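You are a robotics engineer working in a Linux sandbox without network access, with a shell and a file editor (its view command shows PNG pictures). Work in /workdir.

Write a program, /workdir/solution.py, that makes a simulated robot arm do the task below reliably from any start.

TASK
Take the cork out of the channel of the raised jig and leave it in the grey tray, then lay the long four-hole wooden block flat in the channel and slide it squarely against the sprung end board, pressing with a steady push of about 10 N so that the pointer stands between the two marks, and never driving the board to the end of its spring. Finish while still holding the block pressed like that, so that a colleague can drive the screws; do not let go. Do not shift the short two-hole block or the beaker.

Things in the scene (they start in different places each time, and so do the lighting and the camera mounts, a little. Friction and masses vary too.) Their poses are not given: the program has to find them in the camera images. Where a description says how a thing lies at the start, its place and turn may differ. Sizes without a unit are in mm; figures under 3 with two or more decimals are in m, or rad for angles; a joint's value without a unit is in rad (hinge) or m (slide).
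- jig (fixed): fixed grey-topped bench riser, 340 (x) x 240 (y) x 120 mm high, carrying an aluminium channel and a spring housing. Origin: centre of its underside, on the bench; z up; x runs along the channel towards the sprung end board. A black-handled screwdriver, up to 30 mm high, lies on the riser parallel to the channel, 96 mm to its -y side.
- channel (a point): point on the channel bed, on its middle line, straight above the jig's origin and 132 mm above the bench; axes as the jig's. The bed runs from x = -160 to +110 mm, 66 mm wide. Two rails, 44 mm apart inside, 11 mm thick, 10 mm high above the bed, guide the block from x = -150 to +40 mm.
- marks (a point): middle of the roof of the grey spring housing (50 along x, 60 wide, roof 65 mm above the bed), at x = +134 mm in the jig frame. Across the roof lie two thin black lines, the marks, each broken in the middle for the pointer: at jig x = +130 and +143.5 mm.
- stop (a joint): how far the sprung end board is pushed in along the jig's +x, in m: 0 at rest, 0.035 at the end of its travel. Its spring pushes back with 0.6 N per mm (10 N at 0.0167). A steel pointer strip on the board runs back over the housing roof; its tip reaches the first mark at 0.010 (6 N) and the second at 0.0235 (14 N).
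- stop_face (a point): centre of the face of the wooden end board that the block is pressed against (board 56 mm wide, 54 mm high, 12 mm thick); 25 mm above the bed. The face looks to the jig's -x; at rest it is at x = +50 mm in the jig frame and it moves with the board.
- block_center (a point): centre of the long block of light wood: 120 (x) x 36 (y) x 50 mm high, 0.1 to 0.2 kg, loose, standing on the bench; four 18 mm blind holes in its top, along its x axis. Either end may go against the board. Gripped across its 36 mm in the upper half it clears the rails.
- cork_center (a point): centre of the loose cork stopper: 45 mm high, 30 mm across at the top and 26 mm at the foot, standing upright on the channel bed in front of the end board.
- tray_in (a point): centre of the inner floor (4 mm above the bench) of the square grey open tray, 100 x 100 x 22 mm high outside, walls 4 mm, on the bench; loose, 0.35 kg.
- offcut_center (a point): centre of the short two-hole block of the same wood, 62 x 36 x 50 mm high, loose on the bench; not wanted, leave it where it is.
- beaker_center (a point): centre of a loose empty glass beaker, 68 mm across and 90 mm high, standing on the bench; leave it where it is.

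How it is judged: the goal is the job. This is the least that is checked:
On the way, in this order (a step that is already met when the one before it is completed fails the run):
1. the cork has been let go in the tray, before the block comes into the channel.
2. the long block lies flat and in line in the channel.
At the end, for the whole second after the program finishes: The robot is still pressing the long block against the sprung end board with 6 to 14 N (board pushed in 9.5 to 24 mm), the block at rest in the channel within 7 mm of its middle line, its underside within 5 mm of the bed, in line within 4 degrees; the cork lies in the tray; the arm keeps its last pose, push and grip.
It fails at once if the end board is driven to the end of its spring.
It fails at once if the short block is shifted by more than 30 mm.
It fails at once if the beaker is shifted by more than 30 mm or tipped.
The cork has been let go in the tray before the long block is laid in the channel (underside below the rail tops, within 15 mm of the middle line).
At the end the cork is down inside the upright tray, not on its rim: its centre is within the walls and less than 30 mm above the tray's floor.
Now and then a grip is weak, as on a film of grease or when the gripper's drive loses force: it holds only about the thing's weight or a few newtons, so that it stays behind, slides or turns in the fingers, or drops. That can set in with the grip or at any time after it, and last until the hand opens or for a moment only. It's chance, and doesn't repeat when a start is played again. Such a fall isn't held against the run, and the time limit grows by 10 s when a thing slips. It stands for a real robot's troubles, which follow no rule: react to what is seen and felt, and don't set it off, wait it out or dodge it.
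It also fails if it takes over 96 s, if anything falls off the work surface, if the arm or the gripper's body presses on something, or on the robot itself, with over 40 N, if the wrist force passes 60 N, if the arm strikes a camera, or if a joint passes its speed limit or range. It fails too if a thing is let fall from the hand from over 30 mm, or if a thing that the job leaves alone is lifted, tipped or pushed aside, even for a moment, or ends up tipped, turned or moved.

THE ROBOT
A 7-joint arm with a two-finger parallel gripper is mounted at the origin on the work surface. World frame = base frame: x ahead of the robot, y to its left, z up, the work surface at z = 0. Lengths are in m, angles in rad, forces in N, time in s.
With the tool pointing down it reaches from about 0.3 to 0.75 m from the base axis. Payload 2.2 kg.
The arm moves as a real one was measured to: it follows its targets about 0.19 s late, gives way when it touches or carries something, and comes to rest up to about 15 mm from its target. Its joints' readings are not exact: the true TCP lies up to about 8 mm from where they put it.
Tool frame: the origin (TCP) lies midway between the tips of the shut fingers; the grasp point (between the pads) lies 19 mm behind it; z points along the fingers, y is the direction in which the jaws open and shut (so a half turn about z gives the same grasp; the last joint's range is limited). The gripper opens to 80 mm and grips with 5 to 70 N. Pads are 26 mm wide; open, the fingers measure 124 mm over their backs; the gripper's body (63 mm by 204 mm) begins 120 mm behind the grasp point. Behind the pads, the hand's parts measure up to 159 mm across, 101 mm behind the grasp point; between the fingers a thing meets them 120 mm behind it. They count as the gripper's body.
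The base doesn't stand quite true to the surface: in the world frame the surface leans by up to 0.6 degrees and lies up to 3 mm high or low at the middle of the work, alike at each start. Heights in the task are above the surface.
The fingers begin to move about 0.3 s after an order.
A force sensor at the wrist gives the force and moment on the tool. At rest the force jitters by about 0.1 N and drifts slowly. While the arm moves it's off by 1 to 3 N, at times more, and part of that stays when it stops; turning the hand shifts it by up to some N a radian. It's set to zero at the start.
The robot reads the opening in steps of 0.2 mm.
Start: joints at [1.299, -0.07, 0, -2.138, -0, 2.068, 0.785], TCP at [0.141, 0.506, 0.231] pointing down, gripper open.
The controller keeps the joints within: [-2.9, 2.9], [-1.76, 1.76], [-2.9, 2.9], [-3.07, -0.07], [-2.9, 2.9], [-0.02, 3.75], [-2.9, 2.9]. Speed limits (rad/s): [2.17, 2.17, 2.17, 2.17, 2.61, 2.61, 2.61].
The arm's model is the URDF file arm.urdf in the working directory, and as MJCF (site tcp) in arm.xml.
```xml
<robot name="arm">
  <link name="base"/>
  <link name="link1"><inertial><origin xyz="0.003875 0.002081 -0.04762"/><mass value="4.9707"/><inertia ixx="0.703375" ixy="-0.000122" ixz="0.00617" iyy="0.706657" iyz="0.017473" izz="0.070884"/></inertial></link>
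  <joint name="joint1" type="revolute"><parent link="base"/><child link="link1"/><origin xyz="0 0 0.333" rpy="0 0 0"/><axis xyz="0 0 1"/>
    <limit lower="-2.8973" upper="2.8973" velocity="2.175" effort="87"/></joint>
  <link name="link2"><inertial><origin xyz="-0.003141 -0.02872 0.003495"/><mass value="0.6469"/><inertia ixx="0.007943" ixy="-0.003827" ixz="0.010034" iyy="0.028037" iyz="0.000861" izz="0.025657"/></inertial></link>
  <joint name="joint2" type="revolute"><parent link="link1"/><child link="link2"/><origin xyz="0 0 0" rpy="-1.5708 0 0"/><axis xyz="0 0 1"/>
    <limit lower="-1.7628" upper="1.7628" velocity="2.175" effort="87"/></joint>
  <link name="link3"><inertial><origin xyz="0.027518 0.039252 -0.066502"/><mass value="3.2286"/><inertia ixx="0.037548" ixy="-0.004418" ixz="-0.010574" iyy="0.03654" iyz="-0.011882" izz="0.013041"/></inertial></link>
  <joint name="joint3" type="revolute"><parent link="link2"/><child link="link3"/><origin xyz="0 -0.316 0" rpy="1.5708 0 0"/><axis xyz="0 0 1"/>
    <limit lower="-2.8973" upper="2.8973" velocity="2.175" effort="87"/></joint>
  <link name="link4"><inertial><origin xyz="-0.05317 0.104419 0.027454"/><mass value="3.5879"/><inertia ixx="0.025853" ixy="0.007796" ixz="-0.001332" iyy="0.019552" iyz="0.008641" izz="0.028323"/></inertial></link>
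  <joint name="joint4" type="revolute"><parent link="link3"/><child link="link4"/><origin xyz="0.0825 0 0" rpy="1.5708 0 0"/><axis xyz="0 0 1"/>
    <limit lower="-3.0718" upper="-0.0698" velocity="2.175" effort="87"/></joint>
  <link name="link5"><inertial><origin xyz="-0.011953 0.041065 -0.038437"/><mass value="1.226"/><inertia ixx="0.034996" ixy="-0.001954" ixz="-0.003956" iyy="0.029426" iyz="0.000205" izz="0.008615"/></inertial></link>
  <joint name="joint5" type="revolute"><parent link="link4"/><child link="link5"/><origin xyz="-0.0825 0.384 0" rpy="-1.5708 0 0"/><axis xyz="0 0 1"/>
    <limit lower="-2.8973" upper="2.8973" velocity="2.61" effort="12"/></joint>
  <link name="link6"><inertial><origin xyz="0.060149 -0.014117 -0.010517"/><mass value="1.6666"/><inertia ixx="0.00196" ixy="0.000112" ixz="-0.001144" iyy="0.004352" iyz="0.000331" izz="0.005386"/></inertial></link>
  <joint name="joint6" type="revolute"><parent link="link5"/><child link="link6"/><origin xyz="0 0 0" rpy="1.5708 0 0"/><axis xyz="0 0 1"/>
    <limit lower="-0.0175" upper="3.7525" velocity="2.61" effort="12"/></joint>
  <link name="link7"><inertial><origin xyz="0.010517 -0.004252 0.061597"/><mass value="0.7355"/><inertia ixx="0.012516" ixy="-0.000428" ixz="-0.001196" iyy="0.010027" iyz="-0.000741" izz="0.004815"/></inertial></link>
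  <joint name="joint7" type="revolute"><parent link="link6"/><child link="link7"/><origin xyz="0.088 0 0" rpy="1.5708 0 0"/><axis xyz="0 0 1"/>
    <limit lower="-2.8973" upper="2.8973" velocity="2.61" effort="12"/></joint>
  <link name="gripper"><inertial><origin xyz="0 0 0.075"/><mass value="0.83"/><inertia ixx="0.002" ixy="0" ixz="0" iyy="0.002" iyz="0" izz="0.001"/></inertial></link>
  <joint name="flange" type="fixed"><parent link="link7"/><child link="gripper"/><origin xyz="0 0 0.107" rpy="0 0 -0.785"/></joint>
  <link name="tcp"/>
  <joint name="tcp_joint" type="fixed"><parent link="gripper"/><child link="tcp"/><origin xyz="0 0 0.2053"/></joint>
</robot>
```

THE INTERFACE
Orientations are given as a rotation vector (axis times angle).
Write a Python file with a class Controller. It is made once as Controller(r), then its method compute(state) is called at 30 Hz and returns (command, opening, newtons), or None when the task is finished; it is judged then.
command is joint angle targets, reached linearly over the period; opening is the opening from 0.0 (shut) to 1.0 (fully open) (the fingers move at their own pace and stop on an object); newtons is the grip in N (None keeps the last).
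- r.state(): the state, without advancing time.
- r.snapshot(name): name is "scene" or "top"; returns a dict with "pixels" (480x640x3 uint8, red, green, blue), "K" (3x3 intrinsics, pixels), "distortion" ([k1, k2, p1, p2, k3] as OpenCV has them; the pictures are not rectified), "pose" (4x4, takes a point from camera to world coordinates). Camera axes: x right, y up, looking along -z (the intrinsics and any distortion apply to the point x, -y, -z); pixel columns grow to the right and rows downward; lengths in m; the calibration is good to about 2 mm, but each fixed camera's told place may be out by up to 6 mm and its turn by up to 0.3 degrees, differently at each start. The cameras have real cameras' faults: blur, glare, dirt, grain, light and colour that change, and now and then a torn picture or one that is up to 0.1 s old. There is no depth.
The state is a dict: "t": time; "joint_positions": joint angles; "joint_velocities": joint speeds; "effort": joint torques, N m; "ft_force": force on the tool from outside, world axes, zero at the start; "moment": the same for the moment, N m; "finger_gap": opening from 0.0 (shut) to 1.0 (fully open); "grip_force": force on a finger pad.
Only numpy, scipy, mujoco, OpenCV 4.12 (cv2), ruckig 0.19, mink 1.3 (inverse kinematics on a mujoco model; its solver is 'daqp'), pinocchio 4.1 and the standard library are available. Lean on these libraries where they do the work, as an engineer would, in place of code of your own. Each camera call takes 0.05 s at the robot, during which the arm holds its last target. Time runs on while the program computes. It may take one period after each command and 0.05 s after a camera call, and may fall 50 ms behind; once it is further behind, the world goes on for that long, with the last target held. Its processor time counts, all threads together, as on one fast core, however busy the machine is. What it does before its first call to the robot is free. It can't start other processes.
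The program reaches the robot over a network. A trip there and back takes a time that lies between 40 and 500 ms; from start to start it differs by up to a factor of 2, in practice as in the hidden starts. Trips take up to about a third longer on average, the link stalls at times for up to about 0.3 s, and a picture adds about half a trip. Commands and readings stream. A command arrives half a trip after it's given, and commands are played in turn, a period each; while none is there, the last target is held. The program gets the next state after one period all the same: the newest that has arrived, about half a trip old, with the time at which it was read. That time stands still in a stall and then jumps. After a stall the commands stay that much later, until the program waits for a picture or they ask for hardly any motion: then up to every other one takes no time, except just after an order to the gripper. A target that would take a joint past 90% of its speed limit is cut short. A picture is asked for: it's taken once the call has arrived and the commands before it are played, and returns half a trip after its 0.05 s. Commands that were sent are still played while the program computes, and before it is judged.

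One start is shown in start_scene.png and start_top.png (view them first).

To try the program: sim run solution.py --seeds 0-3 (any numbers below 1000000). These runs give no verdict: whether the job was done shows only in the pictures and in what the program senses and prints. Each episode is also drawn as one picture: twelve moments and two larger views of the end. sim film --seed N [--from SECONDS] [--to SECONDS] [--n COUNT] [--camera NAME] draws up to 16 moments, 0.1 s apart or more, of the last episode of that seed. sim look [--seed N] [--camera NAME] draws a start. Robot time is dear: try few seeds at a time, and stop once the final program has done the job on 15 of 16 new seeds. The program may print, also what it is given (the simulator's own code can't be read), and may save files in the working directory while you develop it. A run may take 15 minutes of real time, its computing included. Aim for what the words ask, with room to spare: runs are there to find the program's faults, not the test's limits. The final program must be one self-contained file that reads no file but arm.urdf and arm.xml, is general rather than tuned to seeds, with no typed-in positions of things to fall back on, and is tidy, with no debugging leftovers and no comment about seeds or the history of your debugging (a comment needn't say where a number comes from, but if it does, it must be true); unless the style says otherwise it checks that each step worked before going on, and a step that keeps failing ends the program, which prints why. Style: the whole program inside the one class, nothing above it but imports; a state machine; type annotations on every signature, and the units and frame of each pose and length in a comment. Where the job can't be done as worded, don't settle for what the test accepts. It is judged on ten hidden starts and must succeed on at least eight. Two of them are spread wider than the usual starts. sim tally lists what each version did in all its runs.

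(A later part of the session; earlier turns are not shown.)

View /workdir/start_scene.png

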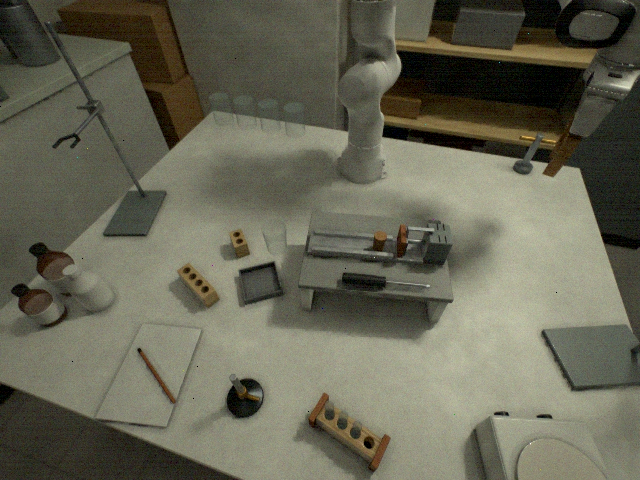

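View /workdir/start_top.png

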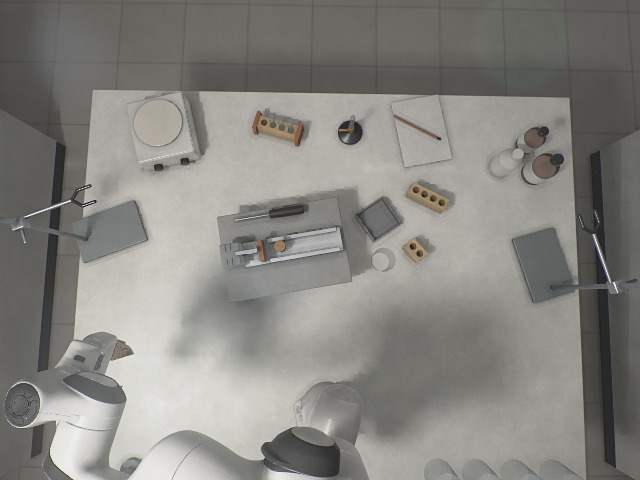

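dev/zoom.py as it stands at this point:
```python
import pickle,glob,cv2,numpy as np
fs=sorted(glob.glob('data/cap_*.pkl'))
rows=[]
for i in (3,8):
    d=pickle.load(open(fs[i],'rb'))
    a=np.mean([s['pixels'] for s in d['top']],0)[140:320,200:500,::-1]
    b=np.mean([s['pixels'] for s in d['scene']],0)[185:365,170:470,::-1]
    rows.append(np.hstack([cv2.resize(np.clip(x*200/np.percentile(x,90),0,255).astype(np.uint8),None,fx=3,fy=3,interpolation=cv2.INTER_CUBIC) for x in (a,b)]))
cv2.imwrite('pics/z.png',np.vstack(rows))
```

```bash
cd /workdir; cat > solution.py <<'E'
import itertools
from collections import Counter, deque
from collections.abc import Callable, Generator, Sequence
from typing import Any

import cv2
import mink
import mujoco
import numpy as np
import ruckig
from scipy.spatial.transform import Rotation


class Controller:
    """Puts the cork in the tray, then presses the long block against the sprung end board.

    A state machine. Each state is a generator that yields once per control period and returns
    the name of the next state:

        survey -> calibrate -> pick_cork -> stow_cork -> pick_block -> lay_block -> press -> done

    with find_cork, find_block and regrip to recover from slips, and failed to give up.

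    Units are m, rad, N and s unless a comment says otherwise. Frames:
      bench  x and y as the scene camera sees the world, z above the bench top
      arm    the base frame as the joint readings give it: arm = bench + self.offset
      jig    origin under the riser's centre, x along the channel towards the end board, z up
      tool   origin at the TCP, z along the fingers, y across the jaws
    A "pose" is [x, y, z, yaw] in the bench frame. A thing's pose is the centre of its underside;
    the hand's pose is the TCP, pointing down, with the jaws across the yaw direction.
    """

    PERIOD = 1 / 30  # s
    MAX_TRIES = 4  # entries into one state before giving up

    # The jig (m, jig frame).
    RISER_HALF = (0.170, 0.120)
    RISER_Z, BED_Z, RAIL_Z, BOARD_Z, ROOF_Z = 0.120, 0.132, 0.142, 0.184, 0.197
    BOARD_X = 0.050  # face of the end board at rest
    LAY_X = -0.032  # centre of the block when it is laid in the channel
    TOUCH_Y = 0.080  # free strip of the riser top that the fingertips touch
    SPRING = 600.0  # N/m
    PUSH_DEPTH = 10.0 / SPRING  # board travel at 10 N

    # The loose things (m, each in its own frame).
    BLOCK_SIZE = (0.120, 0.036, 0.050)
    OFFCUT_SIZE = (0.062, 0.036, 0.050)
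    CORK_WIDTH, CORK_HEIGHT = 0.030, 0.045
    TRAY_HALF, TRAY_FLOOR_Z, TRAY_RIM_Z = 0.050, 0.004, 0.022
    BEAKER_RADIUS, BEAKER_HEIGHT = 0.034, 0.090

    # The hand (m, tool frame): a finger's thickness at heights above its tip, and the body.
    FINGER_HEIGHTS = (0.0, 0.005, 0.015, 0.026, 0.036, 0.046, 0.056, 0.066, 0.076, 0.120)
    FINGER_THICKNESS = (0.0015, 0.0045, 0.010, 0.0145, 0.019, 0.0235, 0.027, 0.031, 0.034, 0.040)
    PAD_HALF, STROKE = 0.013, 0.080
    BODY_HEIGHT, BODY_HALF = 0.139, (0.032, 0.102)
    TIP_Z = 0.020  # fingertips above the underside of the block or upright cork they grip
    CORK_GRIP, BLOCK_GRIP = 25.0, 50.0  # N

    # The arm's impedance and friction, identified from its joint torque readings.
    JOINT_STIFFNESS = np.diag([40.0, 30.0, 50.0, 25.0, 35.0, 25.0, 10.0])  # N m/rad
    FLANGE_STIFFNESS = np.diag([400.0] * 3 + [15.0] * 3)  # N/m and N m/rad
    TORQUE_BIAS = np.array([0.19, -0.55, 0.17, 0.64, 0.15, 0.08, 0.0])  # N m
    FRICTION = 0.9 * np.array([0.66, 0.80, 0.63, 0.86, 0.90, 0.57, 0.39])  # N m, a little short

    # Motion (m/s; heights of the TCP in m, bench frame).
    FAST, MEDIUM, SLOW = 0.40, 0.12, 0.025
    TRAVEL_Z = 0.240  # clears the housing with a thing in the hand
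    CARRY_Z = 0.190  # lifts the block over the rails and the screwdriver

    # Pictures are searched as plan views of this grid (m, bench frame; size in cells).
    PLAN_ORIGIN, PLAN_CELL, PLAN_SIZE = (0.10, -0.68), 0.004, (200, 340)
    REACH = (0.24, 0.78)  # m from the base axis
    EDGE_SAMPLES = 6  # per piece of an outline

    # ------------------------------------------------------------------ set-up and main loop

    def __init__(self, r: Any) -> None:
        cv2.setNumThreads(1)
        self.robot = r
        self.model = mujoco.MjModel.from_xml_path("arm.xml")
        self.data = mujoco.MjData(self.model)
        self.ik = mink.Configuration(self.model)
        self.tcp_task = mink.FrameTask("tcp", "site", position_cost=1.0, orientation_cost=1.0)
        self.elbow_task = mink.PostureTask(self.model, cost=0.1 * np.eye(7)[2])
        self.elbow_task.set_target(np.zeros(7))
        self.outlines = self._make_outlines()

        self.readings: deque[dict[str, Any]] = deque([r.state()], maxlen=30)
        self.ik.update(self.readings[-1]["joint_positions"])
        self.offset = np.zeros(3)  # m, arm frame minus bench frame
        self.goal = self._hand()  # pose the hand is being led to
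        self.lookout = self.goal.copy()  # pose that leaves both cameras a clear view
        self.sliding = np.zeros(7)  # -1..1, direction in which each joint's friction is overcome
        self.trim = np.zeros(7)  # rad, learnt correction of the joint targets
        self.load = np.zeros(3)  # N, bench axes: force the TCP is to exert
        self.opening = self.STROKE  # m
        self.grip = self.CORK_GRIP  # N
        self.trip = 0.5  # s, network round trip; measured with each picture

        self.first_views: dict[str, dict[str, np.ndarray]] = {}
        self.poses: dict[str, np.ndarray] = {}  # pose of each thing found
        self.top_shift = np.zeros(4)  # pose as the scene camera sees it minus the top camera's
        self.cork_lying = False
        self.cork_tip_z = self.TIP_Z  # m, fingertips above the underside of the held cork
        self.block_shift = 0.0  # m, TCP ahead of the held block's centre, along the hand's yaw
        self.board_rest = 0.0  # m, board travel that the scene camera reads at rest
        self.free_force = np.zeros(3)  # N, bench axes: wrist reading with nothing touched

        self.states: dict[str, Callable[[], Generator[None, None, str]]] = {
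            "survey": self._survey,
            "calibrate": self._calibrate,
            "pick_cork": self._pick_cork,
            "stow_cork": self._stow_cork,
            "find_cork": self._find_cork,
            "pick_block": self._pick_block,
            "lay_block": self._lay_block,
            "find_block": self._find_block,
            "regrip": self._regrip,
            "press": self._press,
        }
        self.tries: Counter[str] = Counter()
        self.trouble = ""
        self.state = ""
        self.step: Generator[None, None, str]
        self._enter("survey")

    def compute(self, state: dict[str, Any]) -> tuple[np.ndarray, float, float] | None:
        if state["t"] > self._now():
            self.readings.append(state)
        while self.state in self.states:
            try:
                next(self.step)
                return self._joint_targets(), self.opening / self.STROKE, self.grip
            except StopIteration as end:
                self._enter(end.value)
        return None

    def _enter(self, state: str) -> None:
        self.tries[state] += 1
        self.state = state if self.tries[state] <= self.MAX_TRIES else "failed"
        if self.state == "failed":
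            print(f"{self._now():5.1f} s  giving up: {self.trouble}")
        elif self.state != "done":
            self.step = self.states[state]()

    def _setback(self, why: str, then: str) -> str:
        """Reports a step that did not work and names the state that deals with it."""
        self.trouble = why
        print(f"{self._now():5.1f} s  {self.state}: {why}")
        return then

    # ------------------------------------------------------------------ states

    def _survey(self) -> Generator[None, None, str]:
        """Finds everything while the arm is still out of the cameras' way."""
        yield
        views = self.first_views = self._look_both(shots=2)
        self.poses = {}
        for name, find in (("jig", self._see_jig), ("cork", self._see_cork_in_channel),
                           ("tray", self._see_tray), ("block", self._see_block)):
            pose = find(views)
            if pose is None:
                return self._setback(f"cannot see the {name}", "survey")
            self.poses[name] = pose
        for name, find in (("offcut", self._see_offcut), ("beaker", self._see_beaker)):
            pose = find(views)
            if pose is not None:
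                self.poses[name] = pose
        self.board_rest = self._see_board(views["scene"], reach=0.003)[0]
        return "calibrate"

    def _calibrate(self) -> Generator[None, None, str]:
        """Ties the arm to the camera: touches the riser top and sights the fingertips there."""
        cork_x = self._to_jig(self.poses["cork"])[0]
        spot = self._from_jig(-0.10 if cork_x > -0.05 else 0.0, self.TOUCH_Y, self.RISER_Z)
        spot[3] = self._reachable_yaw(spot, spot[3] + np.pi / 2)
        self.opening = 0.0
        yield from self._travel(spot, self.TRAVEL_Z)
        yield from self._move(self._at_height(self.RISER_Z + 0.022), self.FAST)
        yield from self._arrive()
        if not (yield from self._touch_down(self.RISER_Z - 0.030, 2.5)):
            return self._setback("the fingertips did not meet the riser", "calibrate")
        shift = self._see_fingertips(self._look("scene"), self.RISER_Z)
        if shift is None:
            return self._setback("cannot see the fingertips", "calibrate")
        self.offset -= shift
        self.goal[:3] += shift
        return "pick_cork"

    def _pick_cork(self) -> Generator[None, None, str]:
        cork = self.poses["cork"]
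        in_channel = abs(cork[2] - self.BED_Z) < 0.001
        self.cork_tip_z = self.TIP_Z if not self.cork_lying else 0.012 if in_channel else 0.006
        turns = [0.0] if self.cork_lying or in_channel else np.arange(6) * np.pi / 6
        grasp, opening = self._plan_grasp(cork, self.cork_tip_z, self.CORK_WIDTH, turns, [0.0])
        if not (yield from self._grasp(grasp, opening, self.CORK_WIDTH, self.CORK_GRIP)):
            return self._setback("missed the cork", "find_cork")
        yield from self._move(self._at_height(self.TRAVEL_Z), self.FAST)
        return "stow_cork"

    def _stow_cork(self) -> Generator[None, None, str]:
        floor = self.poses["tray"] + [0, 0, self.TRAY_FLOOR_Z, 0]
        floor[3] = self.goal[3]
        opening = self.CORK_WIDTH + 0.016
        spots = [floor + [0, 0, self.cork_tip_z, turn] for turn in (0.0, -0.5, 0.5, -1.0, 1.0, 1.5)]
        obstacles = self._obstacles(without="tray")
        spot = max(spots, key=lambda pose: min(self._clearance(pose, opening, obstacles), 0.02))
        spot[3] = self._reachable_yaw(spot, spot[3])
        if self._holds(self.CORK_WIDTH):
            yield from self._travel(spot, self.TRAVEL_Z)
        if self._holds(self.CORK_WIDTH):
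            yield from self._move(self._at_height(spot[2] + 0.025), self.FAST)
            yield from self._arrive()
        if self._holds(self.CORK_WIDTH):
            yield from self._touch_down(spot[2] - 0.004, 2.0)
        if not self._holds(self.CORK_WIDTH):
            return self._setback("the cork slipped out", "find_cork")
        yield from self._set_fingers(opening, self.CORK_GRIP)
        yield from self._travel(self._plan_block_grasp()[0], self.CARRY_Z)
        yield from self._arrive()
        if not any(self._cork_in_tray(self._look(camera)) for camera in ("scene", "top")):
            return self._setback("cannot see the cork in the tray", "find_cork")
        return "pick_block"

    def _find_cork(self) -> Generator[None, None, str]:
        yield from self._withdraw()
        views = self._look_both(shots=1)
        self.poses["tray"] = self._fuse(views, "tray", self.poses["tray"] - self.top_shift)[0]
        if self._cork_in_tray(views["top"]):
            return "pick_block"
        found = self._see_fallen(views, "cork")
        if found is None:
            return self._setback("cannot see where the cork went", "find_cork")
        self.poses["cork"], self.cork_lying = self._see_cork_posture(views, found)
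        return "pick_cork"

    def _pick_block(self) -> Generator[None, None, str]:
        grasp, opening = self._plan_block_grasp()
        heading = np.array([np.cos(grasp[3]), np.sin(grasp[3])])
        self.block_shift = float((grasp - self.poses["block"])[:2] @ heading)
        if not (yield from self._grasp(grasp, opening, self.BLOCK_SIZE[1], self.BLOCK_GRIP)):
            return self._setback("missed the block", "find_block")
        return "lay_block"

    def _lay_block(self) -> Generator[None, None, str]:
        seat = self._seat(self.LAY_X)
        over_housing = self._to_jig(self.goal)[0] > self.LAY_X or self.goal[2] > self.RISER_Z
        height = self.TRAVEL_Z if over_housing else self.CARRY_Z
        yield from self._move(self._at_height(height), self.FAST)
        if self._holds(self.BLOCK_SIZE[1]):
            yield from self._travel(seat, height)
            yield from self._move(self._at_height(self.CARRY_Z - 0.010), self.MEDIUM)
            yield from self._settle(0.0012)
        if self._holds(self.BLOCK_SIZE[1]):
            self.free_force = self._force(6)
            yield from self._touch_down(seat[2] - 0.025, 2.5)
        if not self._holds(self.BLOCK_SIZE[1]):
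            return self._setback("the block slipped out", "find_block")
        if self._hand()[2] - seat[2] > 0.005:
            if not (yield from self._feel_for_channel()):
                return self._setback("the block does not go between the rails", "lay_block")
            if self._hand()[2] - seat[2] > 0.005:
                return self._setback("the block has moved in the fingers", "regrip")
        return "press"

    def _find_block(self) -> Generator[None, None, str]:
        yield from self._withdraw()
        views = self._look_both(shots=1)
        found = self._see_fallen(views, "block")
        if found is None:
            return self._setback("cannot see where the block went", "find_block")
        pose, score = self._fuse(views, "block", found - self.top_shift, reach=0.018, turn=0.24)
        if score < 1.6:
            return self._setback("the block does not lie with its holes up", "find_block")
        self.poses["block"] = pose
        return "pick_block"

    def _regrip(self) -> Generator[None, None, str]:
        """Lets the block settle on the channel bed and takes a fresh grip on its middle."""
        self.load = np.zeros(3)
        yield from self._move(self._seat(self.LAY_X, self._hand()[2]), self.MEDIUM / 2)
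        yield from self._arrive()
        yield from self._set_fingers(self.BLOCK_SIZE[1] + 0.024, self.BLOCK_GRIP)
        x = self._see_block_in_channel(self._look("scene"))
        if x is None:
            return self._setback("cannot see the block in the channel", "find_block")
        self.block_shift = 0.0
        yield from self._move(self._seat(x), self.MEDIUM)
        yield from self._settle(0.002)
        self.free_force = self._force(6)
        yield from self._set_fingers(0.0, self.BLOCK_GRIP)
        if not self._holds(self.BLOCK_SIZE[1]):
            return self._setback("missed the block in the channel", "find_block")
        return "press"

    def _press(self) -> Generator[None, None, str]:
        """Slides the block up to the end board, then trims the push by the board's travel."""
        height = self._hand()[2]
        bear_down = np.array([0.0, 0.0, -1.0])  # N, keeps the block on the bed
        self.load = bear_down
        contact_x = self.BOARD_X - self.BLOCK_SIZE[0] / 2  # jig frame, centre of the block
        if not (yield from self._move(self._seat(contact_x + 0.035, height), self.SLOW,
                                      until=lambda: self._push(3) > 4.0)):
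            return self._setback("the push does not build up", "regrip")
        start_x = None  # jig frame: where the TCP is when the block just touches the board
        for _ in range(4):
            yield from self._arrive()
            depth = self._board_travel()
            push, x = self._push(5), self._to_jig(self._hand())[0]
            if not self._holds(self.BLOCK_SIZE[1]):
                return self._setback("the block slipped out", "find_block")
            if start_x is not None and x - depth - start_x > 0.005:
                return self._setback("the block slides in the fingers", "regrip")
            if abs(depth - self.PUSH_DEPTH) < 0.002 and 7.5 < push < 13.5:
                print(f"{self._now():5.1f} s  holding {push:.1f} N, board in {depth * 1e3:.1f} mm")
                return "done"
            if start_x is None:
                start_x = x - depth
                goal_x, force = start_x + self.PUSH_DEPTH, self.SPRING * self.PUSH_DEPTH
            else:
                goal_x += self.PUSH_DEPTH - depth
                force += self.SPRING * (self.PUSH_DEPTH - depth)
            goal = self._from_jig(goal_x, 0.0, height)
            goal[3] = self.goal[3]
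            yield from self._lean(goal, bear_down + force * self._channel_axis(), 1.0)
        return self._setback("the push does not settle at 10 N", "regrip")

    # ------------------------------------------------------------------ moves shared by states

    def _grasp(self, grasp: np.ndarray, opening: float, width: float,
               grip: float) -> Generator[None, None, bool]:
        """Comes down on the pose `grasp` and closes on a thing `width` m wide."""
        self.opening = opening
        hover = grasp[2] + 0.050
        near = np.linalg.norm((grasp - self.goal)[:2]) < 0.03
        yield from self._travel(grasp, max(self.goal[2], hover) if near else self.TRAVEL_Z)
        yield from self._move(self._at_height(hover), self.FAST)
        yield from self._settle(0.002)
        free = self._force(5)[2]

        def blocked() -> bool:
            return self._force(3)[2] - free > 4.0

        yield from self._move(grasp, self.MEDIUM / 2, until=blocked)
        yield from self._arrive()
        if blocked():
            return False
        yield from self._settle(0.003)
        yield from self._set_fingers(0.0, grip)
        return self._holds(width)

    def _touch_down(self, lowest: float, force: float) -> Generator[None, None, bool]:
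        """Lowers the TCP, at most to the height `lowest`, until it rests on something."""
        free = self._force(5)[2]

        def touching() -> bool:
            return self._force(3)[2] - free > force

        yield from self._move(self._at_height(lowest), self.SLOW, until=touching)
        if not touching():
            yield from self._arrive()
            if not touching():
                return False
        yield from self._move(self._at_height(self._hand()[2] - 0.004), self.MEDIUM)
        yield from self._arrive()
        return True

    def _feel_for_channel(self) -> Generator[None, None, bool]:
        """Rubs the block sideways so that it drops between the rails, and centres it there."""
        across = self._from_jig(0, 1, 0) - self._from_jig(0, 0, 0)
        middle = self._at_height(self._hand()[2] - 0.010)
        stops = []  # m, jig y of the TCP where each stroke ended
        for stroke in (0.018, -0.018, 0.018):
            yield from self._move(middle + stroke * across, 1.5 * self.SLOW)
            yield from self._arrive()
            stops.append(self._to_jig(self._hand())[1])
        between_rails = stops[2] - stops[1] < 0.018
        if between_rails:
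            self.poses["jig"] += across * (stops[1] + stops[2]) / 2
            middle += across * -self._to_jig(middle)[1]
        yield from self._move(middle, self.MEDIUM / 2)
        yield from self._arrive()
        return between_rails

    def _withdraw(self) -> Generator[None, None, None]:
        """Opens the hand and takes the arm out of the cameras' way."""
        if np.linalg.norm((self.lookout - self.goal)[:2]) > 0.01:
            yield from self._set_fingers(min(self._gap() + 0.016, self.STROKE), self.grip)
            yield from self._travel(self.lookout, self.TRAVEL_Z)
        self.opening = self.STROKE
        yield from self._arrive()

    def _plan_block_grasp(self) -> tuple[np.ndarray, float]:
        return self._plan_grasp(self.poses["block"], self.TIP_Z, self.BLOCK_SIZE[1], [0.0],
                                np.linspace(-0.02, 0.02, 5))

    def _plan_grasp(self, thing: np.ndarray, tip_z: float, width: float, turns: Sequence[float],
                    shifts: Sequence[float]) -> tuple[np.ndarray, float]:
        """The hand pose and opening (m) that leave most room on both sides of each finger.

        `turns` (rad) and `shifts` (m, along the thing's x) are the grips allowed on `thing`.
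        """
        obstacles = self._obstacles(without="")
        options = []
        for turn, shift, left, right in itertools.product(
                turns, shifts, *[(0.014, 0.011, 0.008, 0.005)] * 2):
            pose = thing + [0, 0, tip_z, turn]
            pose[:3] = self._transform(pose, np.array([shift, (left - right) / 2, 0.0]))
            opening = width + left + right
            room = min(self._clearance(pose, opening, obstacles), left, right)
            merit = room + 0.01 * (left + right) - 0.15 * abs(shift)
            options.append((merit, pose, opening))
        _, pose, opening = max(options, key=lambda option: option[0])
        pose[3] = self._reachable_yaw(pose, pose[3])
        return pose, opening

    def _obstacles(self, without: str) -> np.ndarray:
        """Points (m, bench frame) on the upper edges of the things the hand must not touch."""
        rims = {
            "jig": (self._rectangle(0, *self.RISER_HALF, self.RISER_Z)
                    + self._line((-0.15, -0.096, 0.150), (0.15, -0.096, 0.150))
                    + self._rectangle(0.105, 0.055, 0.030, self.ROOF_Z)),
            "tray": self.outlines["tray"],
            "offcut": self.outlines["offcut"],
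            "beaker": self.outlines["beaker"],
        }
        return np.vstack([self._transform(self.poses[name], np.reshape(rim, (-1, 3)))
                          for name, rim in rims.items() if name in self.poses and name != without])

    def _clearance(self, pose: np.ndarray, opening: float, obstacles: np.ndarray) -> float:
        """Least horizontal distance (m) from the hand at `pose` to the obstacle points."""
        x, y, height = self._inverse_transform(pose, obstacles).T
        height = height + 0.004  # allowance for the uncertain height of the bench
        body = height > self.BODY_HEIGHT
        finger = opening / 2 + np.interp(height, self.FINGER_HEIGHTS, self.FINGER_THICKNESS)
        dx = np.abs(x) - np.where(body, self.BODY_HALF[0], self.PAD_HALF)
        dy = np.abs(y) - np.where(body, self.BODY_HALF[1], finger)
        return float(np.min(np.maximum(dx, dy), where=height > 0, initial=1.0))

    def _seat(self, x: float, height: float | None = None) -> np.ndarray:
        """Hand pose that holds the block's centre at jig x, on the bed or with the TCP at `height`."""
        pose = self._from_jig(x, 0.0, self.BED_Z + self.TIP_Z if height is None else height)
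        pose[3] = self._reachable_yaw(pose, pose[3])
        pose[:3] = self._transform(pose, np.array([self.block_shift, 0.0, 0.0]))
        return pose

    def _board_travel(self) -> float:
        """How far the end board is pushed in (m): as seen, or else as felt."""
        seen, score = self._see_board(self._look("scene"), reach=0.036)
        felt = self._push(5) / self.SPRING
        seen -= self.board_rest
        return seen if score > 1.0 and -0.003 < felt - seen < 0.007 else felt

    # ------------------------------------------------------------------ arm and gripper

    def _move(self, goal: np.ndarray, speed: float,
              until: Callable[[], bool] | None = None) -> Generator[None, None, bool]:
        """Leads the hand straight to the pose `goal`. True if `until` stopped it early."""
        request = ruckig.InputParameter(4)
        request.current_position = self.goal.tolist()
        request.target_position = goal.tolist()
        request.max_velocity = [speed] * 3 + [1.2]
        request.max_acceleration = [1.0] * 3 + [3.0]
        request.max_jerk = [6.0] * 3 + [20.0]
        request.synchronization = ruckig.Synchronization.Phase
        path = ruckig.Trajectory(4)
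        ruckig.Ruckig(4).calculate(request, path)
        for tick in range(1, int(path.duration / self.PERIOD) + 2):
            if until is not None and until():
                return True
            self.goal = np.array(path.at_time(min(tick * self.PERIOD, path.duration))[0])
            yield
        return False

    def _travel(self, goal: np.ndarray, height: float) -> Generator[None, None, None]:
        """Rises to `height` and moves over the pose `goal`, keeping away from the arm's base."""
        self.load = np.zeros(3)
        if height > self.goal[2] + 0.001:
            yield from self._move(self._at_height(height), self.FAST)
        over = np.array([goal[0], goal[1], height, goal[3]])
        midway = (self.goal + over) / 2
        radii = [np.hypot(*pose[:2]) for pose in (self.goal, midway, over)]
        if radii[1] < min(radii[0], radii[2], 0.29):
            midway[:2] *= 0.36 / radii[1]
            yield from self._move(midway, self.FAST)
        yield from self._move(over, self.FAST)

    def _lean(self, goal: np.ndarray, load: np.ndarray,
              duration: float) -> Generator[None, None, None]:
        """Ramps the hand's pose and the force it exerts (N, bench axes) together."""
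        ticks = round(duration / self.PERIOD)
        for self.goal, self.load in zip(np.linspace(self.goal, goal, ticks),
                                        np.linspace(self.load, load, ticks)):
            yield

    def _arrive(self) -> Generator[None, None, None]:
        """Waits until the commands sent have been played and the arm stands still."""
        played = self._now() + self.trip + 0.25
        while self._now() < played + 1.5:
            yield
            recent = [reading["joint_positions"] for reading in list(self.readings)[-4:]]
            if self._now() > played and np.ptp(recent, axis=0).max() < 0.0012:
                return

    def _settle(self, tolerance: float) -> Generator[None, None, None]:
        """Trims the joint targets until the TCP rests within `tolerance` m of its goal."""
        yield from self._arrive()
        for _ in range(3):
            miss = self._hand()[:3] - self.goal[:3]
            error = self.ik.q - self.readings[-1]["joint_positions"]
            if np.linalg.norm(miss * [1, 1, 0.6]) < tolerance and np.abs(error).max() < 0.012:
                return
            self.trim += 0.8 * error
            self.sliding = np.where(np.abs(error) > 0.001, np.sign(error), self.sliding)
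            yield from self._arrive()

    def _set_fingers(self, opening: float, grip: float) -> Generator[None, None, None]:
        """Orders an opening (m) and grip (N) and waits until the fingers have stopped."""
        self.opening, self.grip = opening, grip
        started, before = self._now() + self.trip + 0.3, self._gap()
        while self._now() < started + 1.5:
            yield
            gaps = [reading["finger_gap"] * self.STROKE for reading in list(self.readings)[-6:]]
            if self._now() > started and abs(gaps[-1] - before) > 0.002 and np.ptp(gaps) < 0.0005:
                return

    def _joint_targets(self) -> np.ndarray:
        """Joint angles for self.goal, led by what friction and self.load will take away."""
        down = Rotation.from_euler("xz", [np.pi, self.goal[3]]).as_matrix()
        self.tcp_task.set_target(mink.SE3.from_rotation_and_translation(
            mink.SO3.from_matrix(down), self.goal[:3] + self.offset))
        before = self.ik.q
        for _ in range(2):
            velocity = mink.solve_ik(self.ik, [self.tcp_task, self.elbow_task], 1.0, "daqp", 1e-6)
            self.ik.integrate_inplace(velocity, 1.0)
        motion = self.ik.q - before
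        self.sliding = np.clip(self.sliding + motion / 0.001, -1.0, 1.0)
        self.trim *= np.exp(-np.abs(motion).max() / 0.5)  # a trim only holds near where it was learnt

        flange, tcp = np.zeros((6, 7)), np.zeros((3, 7))
        mujoco.mj_jacBody(self.model, self.ik.data, flange[:3], flange[3:],
                          self.model.body("gripper").id)
        mujoco.mj_jacSite(self.model, self.ik.data, tcp, None, self.model.site("tcp").id)
        stiffness = self.JOINT_STIFFNESS + flange.T @ self.FLANGE_STIFFNESS @ flange
        torque = self.TORQUE_BIAS + self.FRICTION * self.sliding + tcp.T @ self.load
        return self.ik.q + self.trim + np.linalg.solve(stiffness, torque)

    def _reachable_yaw(self, pose: np.ndarray, yaw: float) -> float:
        """Of the half turns of `yaw`, the nearest one that the last joint can make at `pose`."""
        neutral = np.arctan2(pose[1], pose[0]) + np.pi / 4  # yaw with the last joint at zero
        options = [yaw + k * np.pi for k in range(-3, 4) if abs(yaw + k * np.pi - neutral) < 2.4]
        return float(min(options, key=lambda option: abs(option - self.goal[3])))

    def _at_height(self, z: float) -> np.ndarray:
        return np.array([self.goal[0], self.goal[1], z, self.goal[3]])

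    # ------------------------------------------------------------------ the robot's senses

    def _now(self) -> float:
        return self.readings[-1]["t"]

    def _tool_frame(self) -> np.ndarray:
        """4x4 transform from the tool frame to the bench frame, from the joint readings."""
        self.data.qpos[:] = self.readings[-1]["joint_positions"]
        mujoco.mj_kinematics(self.model, self.data)
        frame = np.eye(4)
        frame[:3, :3] = self.data.site("tcp").xmat.reshape(3, 3)
        frame[:3, 3] = self.data.site("tcp").xpos - self.offset
        return frame

    def _hand(self) -> np.ndarray:
        frame = self._tool_frame()
        return np.append(frame[:3, 3], np.arctan2(frame[1, 0], frame[0, 0]))

    def _gap(self) -> float:
        return self.readings[-1]["finger_gap"] * self.STROKE

    def _holds(self, width: float) -> bool:
        return abs(self._gap() - width) < 0.008

    def _force(self, samples: int) -> np.ndarray:
        """Mean of the latest wrist force readings (N, bench axes)."""
        return np.mean([reading["ft_force"] for reading in list(self.readings)[-samples:]], axis=0)

    def _push(self, samples: int) -> float:
        """Force (N) with which the hand pushes along the channel."""
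        return float((self.free_force - self._force(samples)) @ self._channel_axis())

    # ------------------------------------------------------------------ frames

    @staticmethod
    def _frames(poses: np.ndarray) -> np.ndarray:
        """A 4x4 transform to the bench frame for each pose."""
        poses = np.atleast_2d(poses)
        frames = np.tile(np.eye(4), (len(poses), 1, 1))
        frames[:, :3, :3] = Rotation.from_rotvec(poses[:, 3:] * [0, 0, 1]).as_matrix()
        frames[:, :3, 3] = poses[:, :3]
        return frames

    def _transform(self, pose: np.ndarray, points: np.ndarray) -> np.ndarray:
        """Points from the frame of `pose` to the bench frame."""
        return points @ self._frames(pose)[0, :3, :3].T + pose[:3]

    def _inverse_transform(self, pose: np.ndarray, points: np.ndarray) -> np.ndarray:
        """Points from the bench frame to the frame of `pose`."""
        return (points - pose[:3]) @ self._frames(pose)[0, :3, :3]

    def _from_jig(self, x: float, y: float, z: float) -> np.ndarray:
        """Pose, in line with the channel, of a point in the jig frame."""
        jig = self.poses["jig"]
        return np.append(self._transform(jig, np.array([x, y, z])), jig[3])

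    def _to_jig(self, pose: np.ndarray) -> np.ndarray:
        return self._inverse_transform(self.poses["jig"], pose[:3])

    def _channel_axis(self) -> np.ndarray:
        return self._frames(self.poses["jig"])[0, :3, 0]

    # ------------------------------------------------------------------ finding things

    def _see_jig(self, views: dict[str, dict[str, np.ndarray]]) -> np.ndarray | None:
        """Tries every patch of wood as the end board, with the jig turned every way about it."""
        outline, fits = self.outlines["jig"], []
        yaws = np.radians(np.arange(-180, 180, 2))
        for view in views.values():
            wood = cv2.GaussianBlur(self._plan(view, "wood", self.BOARD_Z - 0.01), (0, 0), 1.5)
            guesses = np.array([
                [x - 0.055 * np.cos(yaw) - side * np.sin(yaw),
                 y - 0.055 * np.sin(yaw) + side * np.cos(yaw), 0.0, yaw]
                for x, y in self._plan_points(self._peaks(wood, 14))
                for yaw in yaws for side in np.linspace(-0.016, 0.016, 5)])
            scores = self._score(view, outline[::2], self._frames(guesses))
            for guess in guesses[np.argsort(-scores)[:3]]:
                guess = self._fit(view, outline, guess, 0.009, 0.03)[0]
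                top, top_score = self._fit(views["top"], outline, guess, 0.021, 0.02)
                scene, scene_score = self._fit(views["scene"], outline, guess, 0.021, 0.02)
                fits.append((top_score + scene_score, top, scene))
        score, top, scene = max(fits, key=lambda fit: fit[0])
        if score < 2.3 or abs(top[3] - scene[3]) > 0.025:
            return None
        scene[3] = (top[3] + scene[3]) / 2
        self.top_shift = scene - top
        return scene

    def _see_cork_in_channel(self, views: dict[str, dict[str, np.ndarray]]) -> np.ndarray | None:
        spots = np.array([self._from_jig(x, y, self.BED_Z) for x in np.arange(-0.15, 0.03, 0.003)
                          for y in (-0.006, 0.0, 0.006)])
        cap = np.reshape(self._ring(0, 0.009, self.CORK_HEIGHT, 2), (-1, 3))
        wood = self._sample(views["top"], "wood", cap, self._frames(spots - self.top_shift))
        pose, score = self._fuse(views, "cork", spots[wood.mean(axis=1).argmax()] - self.top_shift,
                                 reach=0.006, turn=0.0, agreement=0.003)
        return pose if score > 1.2 else None

    def _see_tray(self, views: dict[str, dict[str, np.ndarray]]) -> np.ndarray | None:
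        dark = -self._plan(views["top"], "grey", self.TRAY_RIM_Z)
        guesses = self._match_rectangle(dark, self.TRAY_HALF, self.TRAY_HALF, np.pi / 2)
        return self._best(views, "tray", guesses, 1.4)

    def _see_block(self, views: dict[str, dict[str, np.ndarray]]) -> np.ndarray | None:
        length, width, height = self.BLOCK_SIZE
        wood = self._plan(views["top"], "wood", height)
        guesses = self._match_rectangle(wood, length / 2, width / 2 + 0.002, np.pi)
        return self._best(views, "block", guesses, 1.6)

    def _see_offcut(self, views: dict[str, dict[str, np.ndarray]]) -> np.ndarray | None:
        length, width, height = self.OFFCUT_SIZE
        wood = self._plan(views["top"], "wood", height)
        guesses = self._match_rectangle(wood, length / 2 + 0.002, width / 2 + 0.002, np.pi)
        return self._best(views, "offcut", guesses, 1.4)

    def _see_beaker(self, views: dict[str, dict[str, np.ndarray]]) -> np.ndarray | None:
        """Looks for the faint rim, all the way round in both pictures, near the block and tray."""
        steps = np.arange(-0.15, 0.15, 0.003)
        grid = np.array([[x, y, 0.0, 0.0] for x in steps for y in steps])
        spots = np.vstack([self.poses[name] + grid for name in ("block", "tray")])
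        spots = spots[self._distance_to_known(spots) > self.BEAKER_RADIUS]
        scores = np.zeros(len(spots))
        for camera, shift in (("top", self.top_shift), ("scene", 0.0)):
            contrast = self._contrast(views[camera], self.outlines["beaker"],
                                      self._frames(spots - shift))
            scores += np.log(np.clip(contrast, 0.002, 0.015)).mean(axis=1) / 2
        return spots[scores.argmax()] if np.exp(scores.max()) > 0.009 else None

    def _best(self, views: dict[str, dict[str, np.ndarray]], name: str, guesses: np.ndarray,
              least_score: float) -> np.ndarray | None:
        """The best fitting of the top camera's guessed poses that is not on a thing already found."""
        guesses = guesses[self._distance_to_known(guesses + self.top_shift) > 0.015][:4]
        fits = [self._fuse(views, name, guess) for guess in guesses]
        pose, score = max(fits, key=lambda fit: fit[1], default=(None, 0.0))
        return pose if score > least_score else None

    def _distance_to_known(self, poses: np.ndarray) -> np.ndarray:
        """Distance (m) from each pose to the footprints of the things found so far."""
        halves = {"jig": self.RISER_HALF, "tray": (self.TRAY_HALF,) * 2,
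                  "block": np.divide(self.BLOCK_SIZE[:2], 2),
                  "offcut": np.divide(self.OFFCUT_SIZE[:2], 2)}
        outside = [np.abs(self._inverse_transform(self.poses[name], poses[:, :3])[:, :2]) - half
                   for name, half in halves.items() if name in self.poses]
        return np.linalg.norm(np.maximum(outside, 0.0), axis=2).min(axis=0)

    def _fuse(self, views: dict[str, dict[str, np.ndarray]], name: str, guess: np.ndarray,
              reach: float = 0.012, turn: float = 0.09,
              agreement: float = 0.009) -> tuple[np.ndarray, float]:
        """Pose and score of a thing from both cameras, from a guess in the top camera's terms."""
        top, top_score = self._fit(views["top"], self.outlines[name], guess, reach, turn)
        top = top + self.top_shift
        scene, scene_score = self._fit(views["scene"], self.outlines[name], top, agreement,
                                       min(turn, 0.02))
        return 0.6 * top + 0.4 * scene, (top_score + scene_score) / 2

    def _see_fingertips(self, view: dict[str, np.ndarray], z: float) -> np.ndarray | None:
        """Shift (m, bench axes) from the TCP as read to the shut fingertips seen at height z."""
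        frame = self._tool_frame()
        face = np.sign((view["eye"] - frame[:3, 3]) @ frame[:3, 0]) * self.PAD_HALF
        heights = np.linspace(0.002, 0.066, 4 * self.EDGE_SAMPLES + 1)
        across = np.interp(heights, self.FINGER_HEIGHTS, self.FINGER_THICKNESS)
        outline = np.array([
            np.column_stack([np.full_like(heights, face), side * across, -heights])
            [start:start + self.EDGE_SAMPLES + 1] @ frame[:3, :3].T
            for side in (-1, 1) for start in range(0, len(heights) - 1, self.EDGE_SAMPLES)])
        pose, score = self._fit(view, outline, np.array([*frame[:2, 3], z, 0.0]), 0.024, 0.0)
        return pose[:3] - frame[:3, 3] if score > 1.2 else None

    def _see_board(self, view: dict[str, np.ndarray], reach: float) -> tuple[float, float]:
        """Travel of the end board (m, up to `reach`) and the score of the fit."""
        near = np.sign(self._to_jig(view["eye"])[1]) * 0.028
        front, back, top = self.BOARD_X, self.BOARD_X + 0.012, self.BOARD_Z
        outline = np.array(
            self._line((back, -0.028, top), (back, -0.008, top))
            + self._line((back, 0.008, top), (back, 0.028, top))
            + self._line((back, near, top), (back, near, self.RAIL_Z), 0.02)
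            + self._line((front, near, top), (front, near, self.RAIL_Z)))
        travels = np.arange(-0.003, reach, 0.0003)
        frames = self._frames(np.array([self._from_jig(x, 0, 0) for x in travels]))
        scores = self._score(view, outline, frames)
        return float(travels[scores.argmax()]), float(scores.max())

    def _see_block_in_channel(self, view: dict[str, np.ndarray]) -> float | None:
        """Jig x (m) of the centre of the block lying on the channel bed."""
        places = np.array([[x, y] for x in np.arange(-0.11, -0.005, 0.001)
                           for y in np.linspace(-0.004, 0.004, 5)])
        frames = self._frames(np.array([self._from_jig(x, y, self.BED_Z) for x, y in places]))
        scores = self._score(view, self.outlines["block"], frames)
        return float(places[scores.argmax(), 0]) if scores.max() > 1.2 else None

    def _cork_in_tray(self, view: dict[str, np.ndarray]) -> bool:
        steps = np.linspace(-0.04, 0.04, 21)
        inside = np.array([[x, y, self.TRAY_RIM_Z] for x in steps for y in steps])
        tray = self.poses["tray"] - (self.top_shift if view["camera"] == "top" else 0.0)
        wood = self._sample(view, "wood", inside, self._frames(tray))
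        return bool(0.05 < np.mean(wood > np.median(wood) + 0.2) < 0.4)

    def _see_fallen(self, views: dict[str, dict[str, np.ndarray]], name: str) -> np.ndarray | None:
        return None

    def _see_cork_posture(self, views: dict[str, dict[str, np.ndarray]],
                          guess: np.ndarray) -> tuple[np.ndarray, bool]:
        return guess, False

    # ------------------------------------------------------------------ pictures

    def _look(self, camera: str, shots: int = 1) -> dict[str, Any]:
        """An undistorted view: log brightness, wood colour, their slopes, and the projection."""
        pictures = []
        for _ in range(shots):
            asked = self.robot.state()["t"]
            shot = self.robot.snapshot(camera)
            self.readings.append(self.robot.state())
            self.trip = min(self.trip, max((self._now() - asked - 0.05) / 1.3, 0.15))
            pictures.append(shot["pixels"].astype(np.float32) * (128 / float(shot["pixels"].mean())))
        colour = cv2.undistort(sum(pictures) / shots, shot["K"], shot["distortion"])
        colour = np.log(cv2.GaussianBlur(colour, (0, 0), 0.7) + 12.0)
        grey = (colour[..., 0] + colour[..., 1] + colour[..., 2]) / 3
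        wood = colour[..., 0] - colour[..., 2]
        wood -= np.median(wood[160:400:4, 160:480:4])
        return {
            "camera": camera, "grey": grey, "wood": wood,
            "slope": self._slope(np.dstack([grey, wood])),
            "eye": shot["pose"][:3, 3],
            "projection": shot["K"] @ np.diag([1.0, -1.0, -1.0]) @ np.linalg.inv(shot["pose"])[:3],
        }

    def _look_both(self, shots: int) -> dict[str, dict[str, np.ndarray]]:
        return {camera: self._look(camera, shots) for camera in ("top", "scene")}

    @staticmethod
    def _slope(image: np.ndarray) -> np.ndarray:
        return np.dstack([cv2.Sobel(image, -1, 1, 0, scale=1 / 8),
                          cv2.Sobel(image, -1, 0, 1, scale=1 / 8)])

    def _plan(self, view: dict[str, np.ndarray], layer: str, z: float) -> np.ndarray:
        """A layer of the view, redrawn on the plan grid as if everything lay at height z."""
        (x, y), cell = self.PLAN_ORIGIN, self.PLAN_CELL
        homography = view["projection"] @ [[cell, 0, x], [0, cell, y], [0, 0, z], [0, 0, 1]]
        return cv2.warpPerspective(view[layer], homography, self.PLAN_SIZE,
                                   flags=cv2.INTER_LINEAR | cv2.WARP_INVERSE_MAP,
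                                   borderMode=cv2.BORDER_REPLICATE)

    def _plan_points(self, cells: np.ndarray) -> np.ndarray:
        """Bench x, y (m) of plan cells given as row, column."""
        return self.PLAN_ORIGIN + cells[:, ::-1] * self.PLAN_CELL

    def _peaks(self, plan: np.ndarray, count: int) -> np.ndarray:
        """Row and column of the highest local maxima of a plan that are within the arm's reach."""
        cells = np.argwhere(plan == cv2.dilate(plan, np.ones((9, 9))))
        radius = np.hypot(*self._plan_points(cells).T)
        cells = cells[(radius > self.REACH[0]) & (radius < self.REACH[1])]
        return cells[np.argsort(-plan[tuple(cells.T)])[:count]]

    def _match_rectangle(self, plan: np.ndarray, half_x: float, half_y: float,
                         period: float) -> np.ndarray:
        """Poses on the bench where a plan best shows a bright rectangle of that size (m)."""
        edges = self._slope(plan)
        edges /= np.linalg.norm(edges, axis=2, keepdims=True) + 0.03
        radius = int(np.hypot(half_x, half_y) / self.PLAN_CELL) + 2
        x, y = np.meshgrid(*[np.arange(-radius, radius + 1) * self.PLAN_CELL] * 2)
        yaws, matches = np.arange(0, period, np.pi / 24), []
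        for yaw in yaws:
            outside = np.maximum(np.abs(x * np.cos(yaw) + y * np.sin(yaw)) - half_x,
                                 np.abs(y * np.cos(yaw) - x * np.sin(yaw)) - half_y)
            shape = self._slope(np.clip(0.5 - outside / self.PLAN_CELL, 0, 1).astype(np.float32))
            match = cv2.matchTemplate(edges, shape, cv2.TM_CCORR)
            matches.append(np.pad(match / np.linalg.norm(shape, axis=2).sum(), radius))
        cells = self._peaks(np.max(matches, axis=0), 16)
        best_yaws = yaws[np.argmax(matches, axis=0)[tuple(cells.T)]]
        return np.column_stack([self._plan_points(cells), np.zeros(len(cells)), best_yaws])

    # ------------------------------------------------------------------ fitting outlines

    def _make_outlines(self) -> dict[str, np.ndarray]:
        """The visible edges of each thing, as short pieces of points (m, the thing's frame)."""
        def holed_top(size: Sequence[float], holes: Sequence[float]) -> list[np.ndarray]:
            rims = [arc for x in holes for arc in self._ring(x, 0.009, size[2], 2)]
            return self._rectangle(0, size[0] / 2, size[1] / 2, size[2]) + rims

        rails = [piece for y in (-0.033, -0.022, 0.022, 0.033)
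                 for piece in self._line((-0.15, y, self.RAIL_Z), (0.04, y, self.RAIL_Z), 0.06)]
        outlines = {
            "jig": (self._rectangle(0, *self.RISER_HALF, self.RISER_Z, 0.06) + rails
                    + self._rectangle(0.134, 0.025, 0.030, self.ROOF_Z, 0.06)
                    + self._rectangle(self.BOARD_X + 0.006, 0.006, 0.028, self.BOARD_Z, 0.06)),
            "block": holed_top(self.BLOCK_SIZE, (-0.042, -0.014, 0.014, 0.042)),
            "offcut": holed_top(self.OFFCUT_SIZE, (-0.014, 0.014)),
            "tray": self._rectangle(0, self.TRAY_HALF, self.TRAY_HALF, self.TRAY_RIM_Z),
            "cork": self._ring(0, self.CORK_WIDTH / 2, self.CORK_HEIGHT, 4),
            "beaker": self._ring(0, self.BEAKER_RADIUS, self.BEAKER_HEIGHT, 10),
        }
        return {name: np.array(pieces) for name, pieces in outlines.items()}

    def _line(self, start: Sequence[float], end: Sequence[float],
              piece: float = 0.04) -> list[np.ndarray]:
        count = max(1, round(np.linalg.norm(np.subtract(end, start)) / piece))
        return [np.linspace(a, b, self.EDGE_SAMPLES + 1)
                for a, b in itertools.pairwise(np.linspace(start, end, count + 1))]

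    def _rectangle(self, x: float, half_x: float, half_y: float, z: float,
                   piece: float = 0.04) -> list[np.ndarray]:
        corners = [(x + i * half_x, j * half_y, z)
                   for i, j in ((-1, -1), (1, -1), (1, 1), (-1, 1), (-1, -1))]
        return [part for a, b in itertools.pairwise(corners) for part in self._line(a, b, piece)]

    def _ring(self, x: float, radius: float, z: float, arcs: int) -> list[np.ndarray]:
        angles = [np.linspace(k, k + 1, self.EDGE_SAMPLES + 1) * 2 * np.pi / arcs
                  for k in range(arcs)]
        return [np.column_stack([x + radius * np.cos(a), radius * np.sin(a), np.full_like(a, z)])
                for a in angles]

    @staticmethod
    def _project(view: dict[str, np.ndarray], points: np.ndarray,
                 frames: np.ndarray) -> tuple[np.ndarray, np.ndarray]:
        """Pixel columns and rows of the points, placed by each of the 4x4 frames."""
        matrices = (view["projection"] @ frames).astype(np.float32)
        image = matrices[..., :3] @ points.T.astype(np.float32) + matrices[..., 3:]
        return image[:, 0] / image[:, 2], image[:, 1] / image[:, 2]

    def _sample(self, view: dict[str, np.ndarray], layer: str, points: np.ndarray,
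                frames: np.ndarray) -> np.ndarray:
        return cv2.remap(view[layer], *self._project(view, points, frames), cv2.INTER_LINEAR)

    def _contrast(self, view: dict[str, np.ndarray], outline: np.ndarray,
                  frames: np.ndarray) -> np.ndarray:
        """Mean slope of brightness and colour across each piece of the outline, for each frame."""
        u, v = (pixels.reshape(len(frames), len(outline), -1)
                for pixels in self._project(view, outline.reshape(-1, 3), frames))
        du, dv = np.diff(u), np.diff(v)
        slope = cv2.remap(view["slope"], (u[..., 1:] - du / 2).reshape(len(frames), -1),
                          (v[..., 1:] - dv / 2).reshape(len(frames), -1),
                          cv2.INTER_LINEAR).reshape(*du.shape, 4)
        grey, wood = ((slope[..., k] * dv - slope[..., k + 2] * du).sum(axis=-1) for k in (0, 1))
        return np.hypot(grey, wood) / (np.hypot(du, dv).sum(axis=-1) + 1e-6)

    def _score(self, view: dict[str, np.ndarray], outline: np.ndarray,
               frames: np.ndarray) -> np.ndarray:
        """How well the outline lies on edges: about 2 for a good fit, under 1 for a chance one."""
        return np.log1p(self._contrast(view, outline, frames) / 0.02).mean(axis=1)

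    def _fit(self, view: dict[str, np.ndarray], outline: np.ndarray, guess: np.ndarray,
             reach: float, turn: float) -> tuple[np.ndarray, float]:
        """Best pose and its score within about `reach` m and `turn` rad of the guess."""
        steps = np.array([0.003, 0.003, 0.0, min(turn, 0.03)])
        counts = [round(reach / steps[0])] * 2 + [0, round(turn / steps[3]) if turn else 0]
        for _ in range(4):
            grid = np.array(list(itertools.product(*[range(-n, n + 1) for n in counts])))
            poses = guess + grid * steps
            scores = self._score(view, outline, self._frames(poses))
            guess = poses[scores.argmax()]
            steps, counts = steps / 2, [min(n, 2) for n in counts]
        return guess, float(scores.max())
E
cat > dev/off.py <<'E'
import sys; sys.path.insert(0,'.'); sys.path.insert(0,'dev')
import pickle,glob,time,cv2,numpy as np
from solution import Controller
np.set_printoptions(precision=3,suppress=True,linewidth=170)
class Fake:
    def __init__(s,d): s.d=d; s.n={'top':0,'scene':0}
    def state(s): return s.d['state']
    def snapshot(s,c): s.n[c]+=1; return s.d[c][(s.n[c]-1)%len(s.d[c])]
def draw(im,c,view,model,pose,k=1,col=(0,255,0),o=(0,0)):
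    fr=c._frames(pose) if np.ndim(pose)==1 else pose[None]
    u,v=c._project(view,np.reshape(model,(-1,3)),fr)
    for a,b in zip(u[0],v[0]):
        x,y=int(round((a-o[0]+.5)*k-.5)),int(round((b-o[1]+.5)*k-.5))
        if 0<=x<im.shape[1] and 0<=y<im.shape[0]: im[y:y+1+(k>2),x:x+1+(k>2)]=col
def survey(d):
    c=Controller(Fake(d)); sc=[]
    f=c._fuse
    def fuse(v,n,*a,**k):
        r=f(v,n,*a,**k); sc.append((n,round(r[1],2))); return r
    c._fuse=fuse
    t=time.process_time(); g=c._survey()
    try:
        while True: next(g)
    except StopIteration as e: r=e.value
    return c,r,time.process_time()-t,sc
if __name__=='__main__':
    ims=[]
    fs=sorted(glob.glob('data/cap_*.pkl'))
    for i,f in enumerate(fs):
        d=pickle.load(open(f,'rb')); c,r,t,sc=survey(d)
        print(i,r,round(t,2),c.top_shift,{n:sorted([s for m,s in sc if m==n])[::-1][:2] for n in dict(sc)},'board',np.round(c._see_board(c.first_views['scene'],.036),4),'cork',c._to_jig(c.poses['cork'])[:2] if 'cork' in c.poses else None, c._plan_block_grasp()[1] if r=='calibrate' else 0)
        o=(170,110); im=d['top'][0]['pixels'][o[1]:o[1]+220,o[0]:o[0]+350,::-1]; im=np.clip(im*(150/im.mean()),0,255).astype(np.uint8)
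        for n,p in c.poses.items(): draw(im,c,c.first_views['top'],c.outlines[n],p-c.top_shift,1,(0,0,255) if n=='beaker' else (255,0,0) if n=='offcut' else (0,255,0),o)
        ims.append(im)
    cv2.imwrite('pics/z.png',np.vstack([np.hstack(ims[i*5:i*5+5]) for i in range(4)]))
E
OMP_NUM_THREADS=1 python dev/off.py
```

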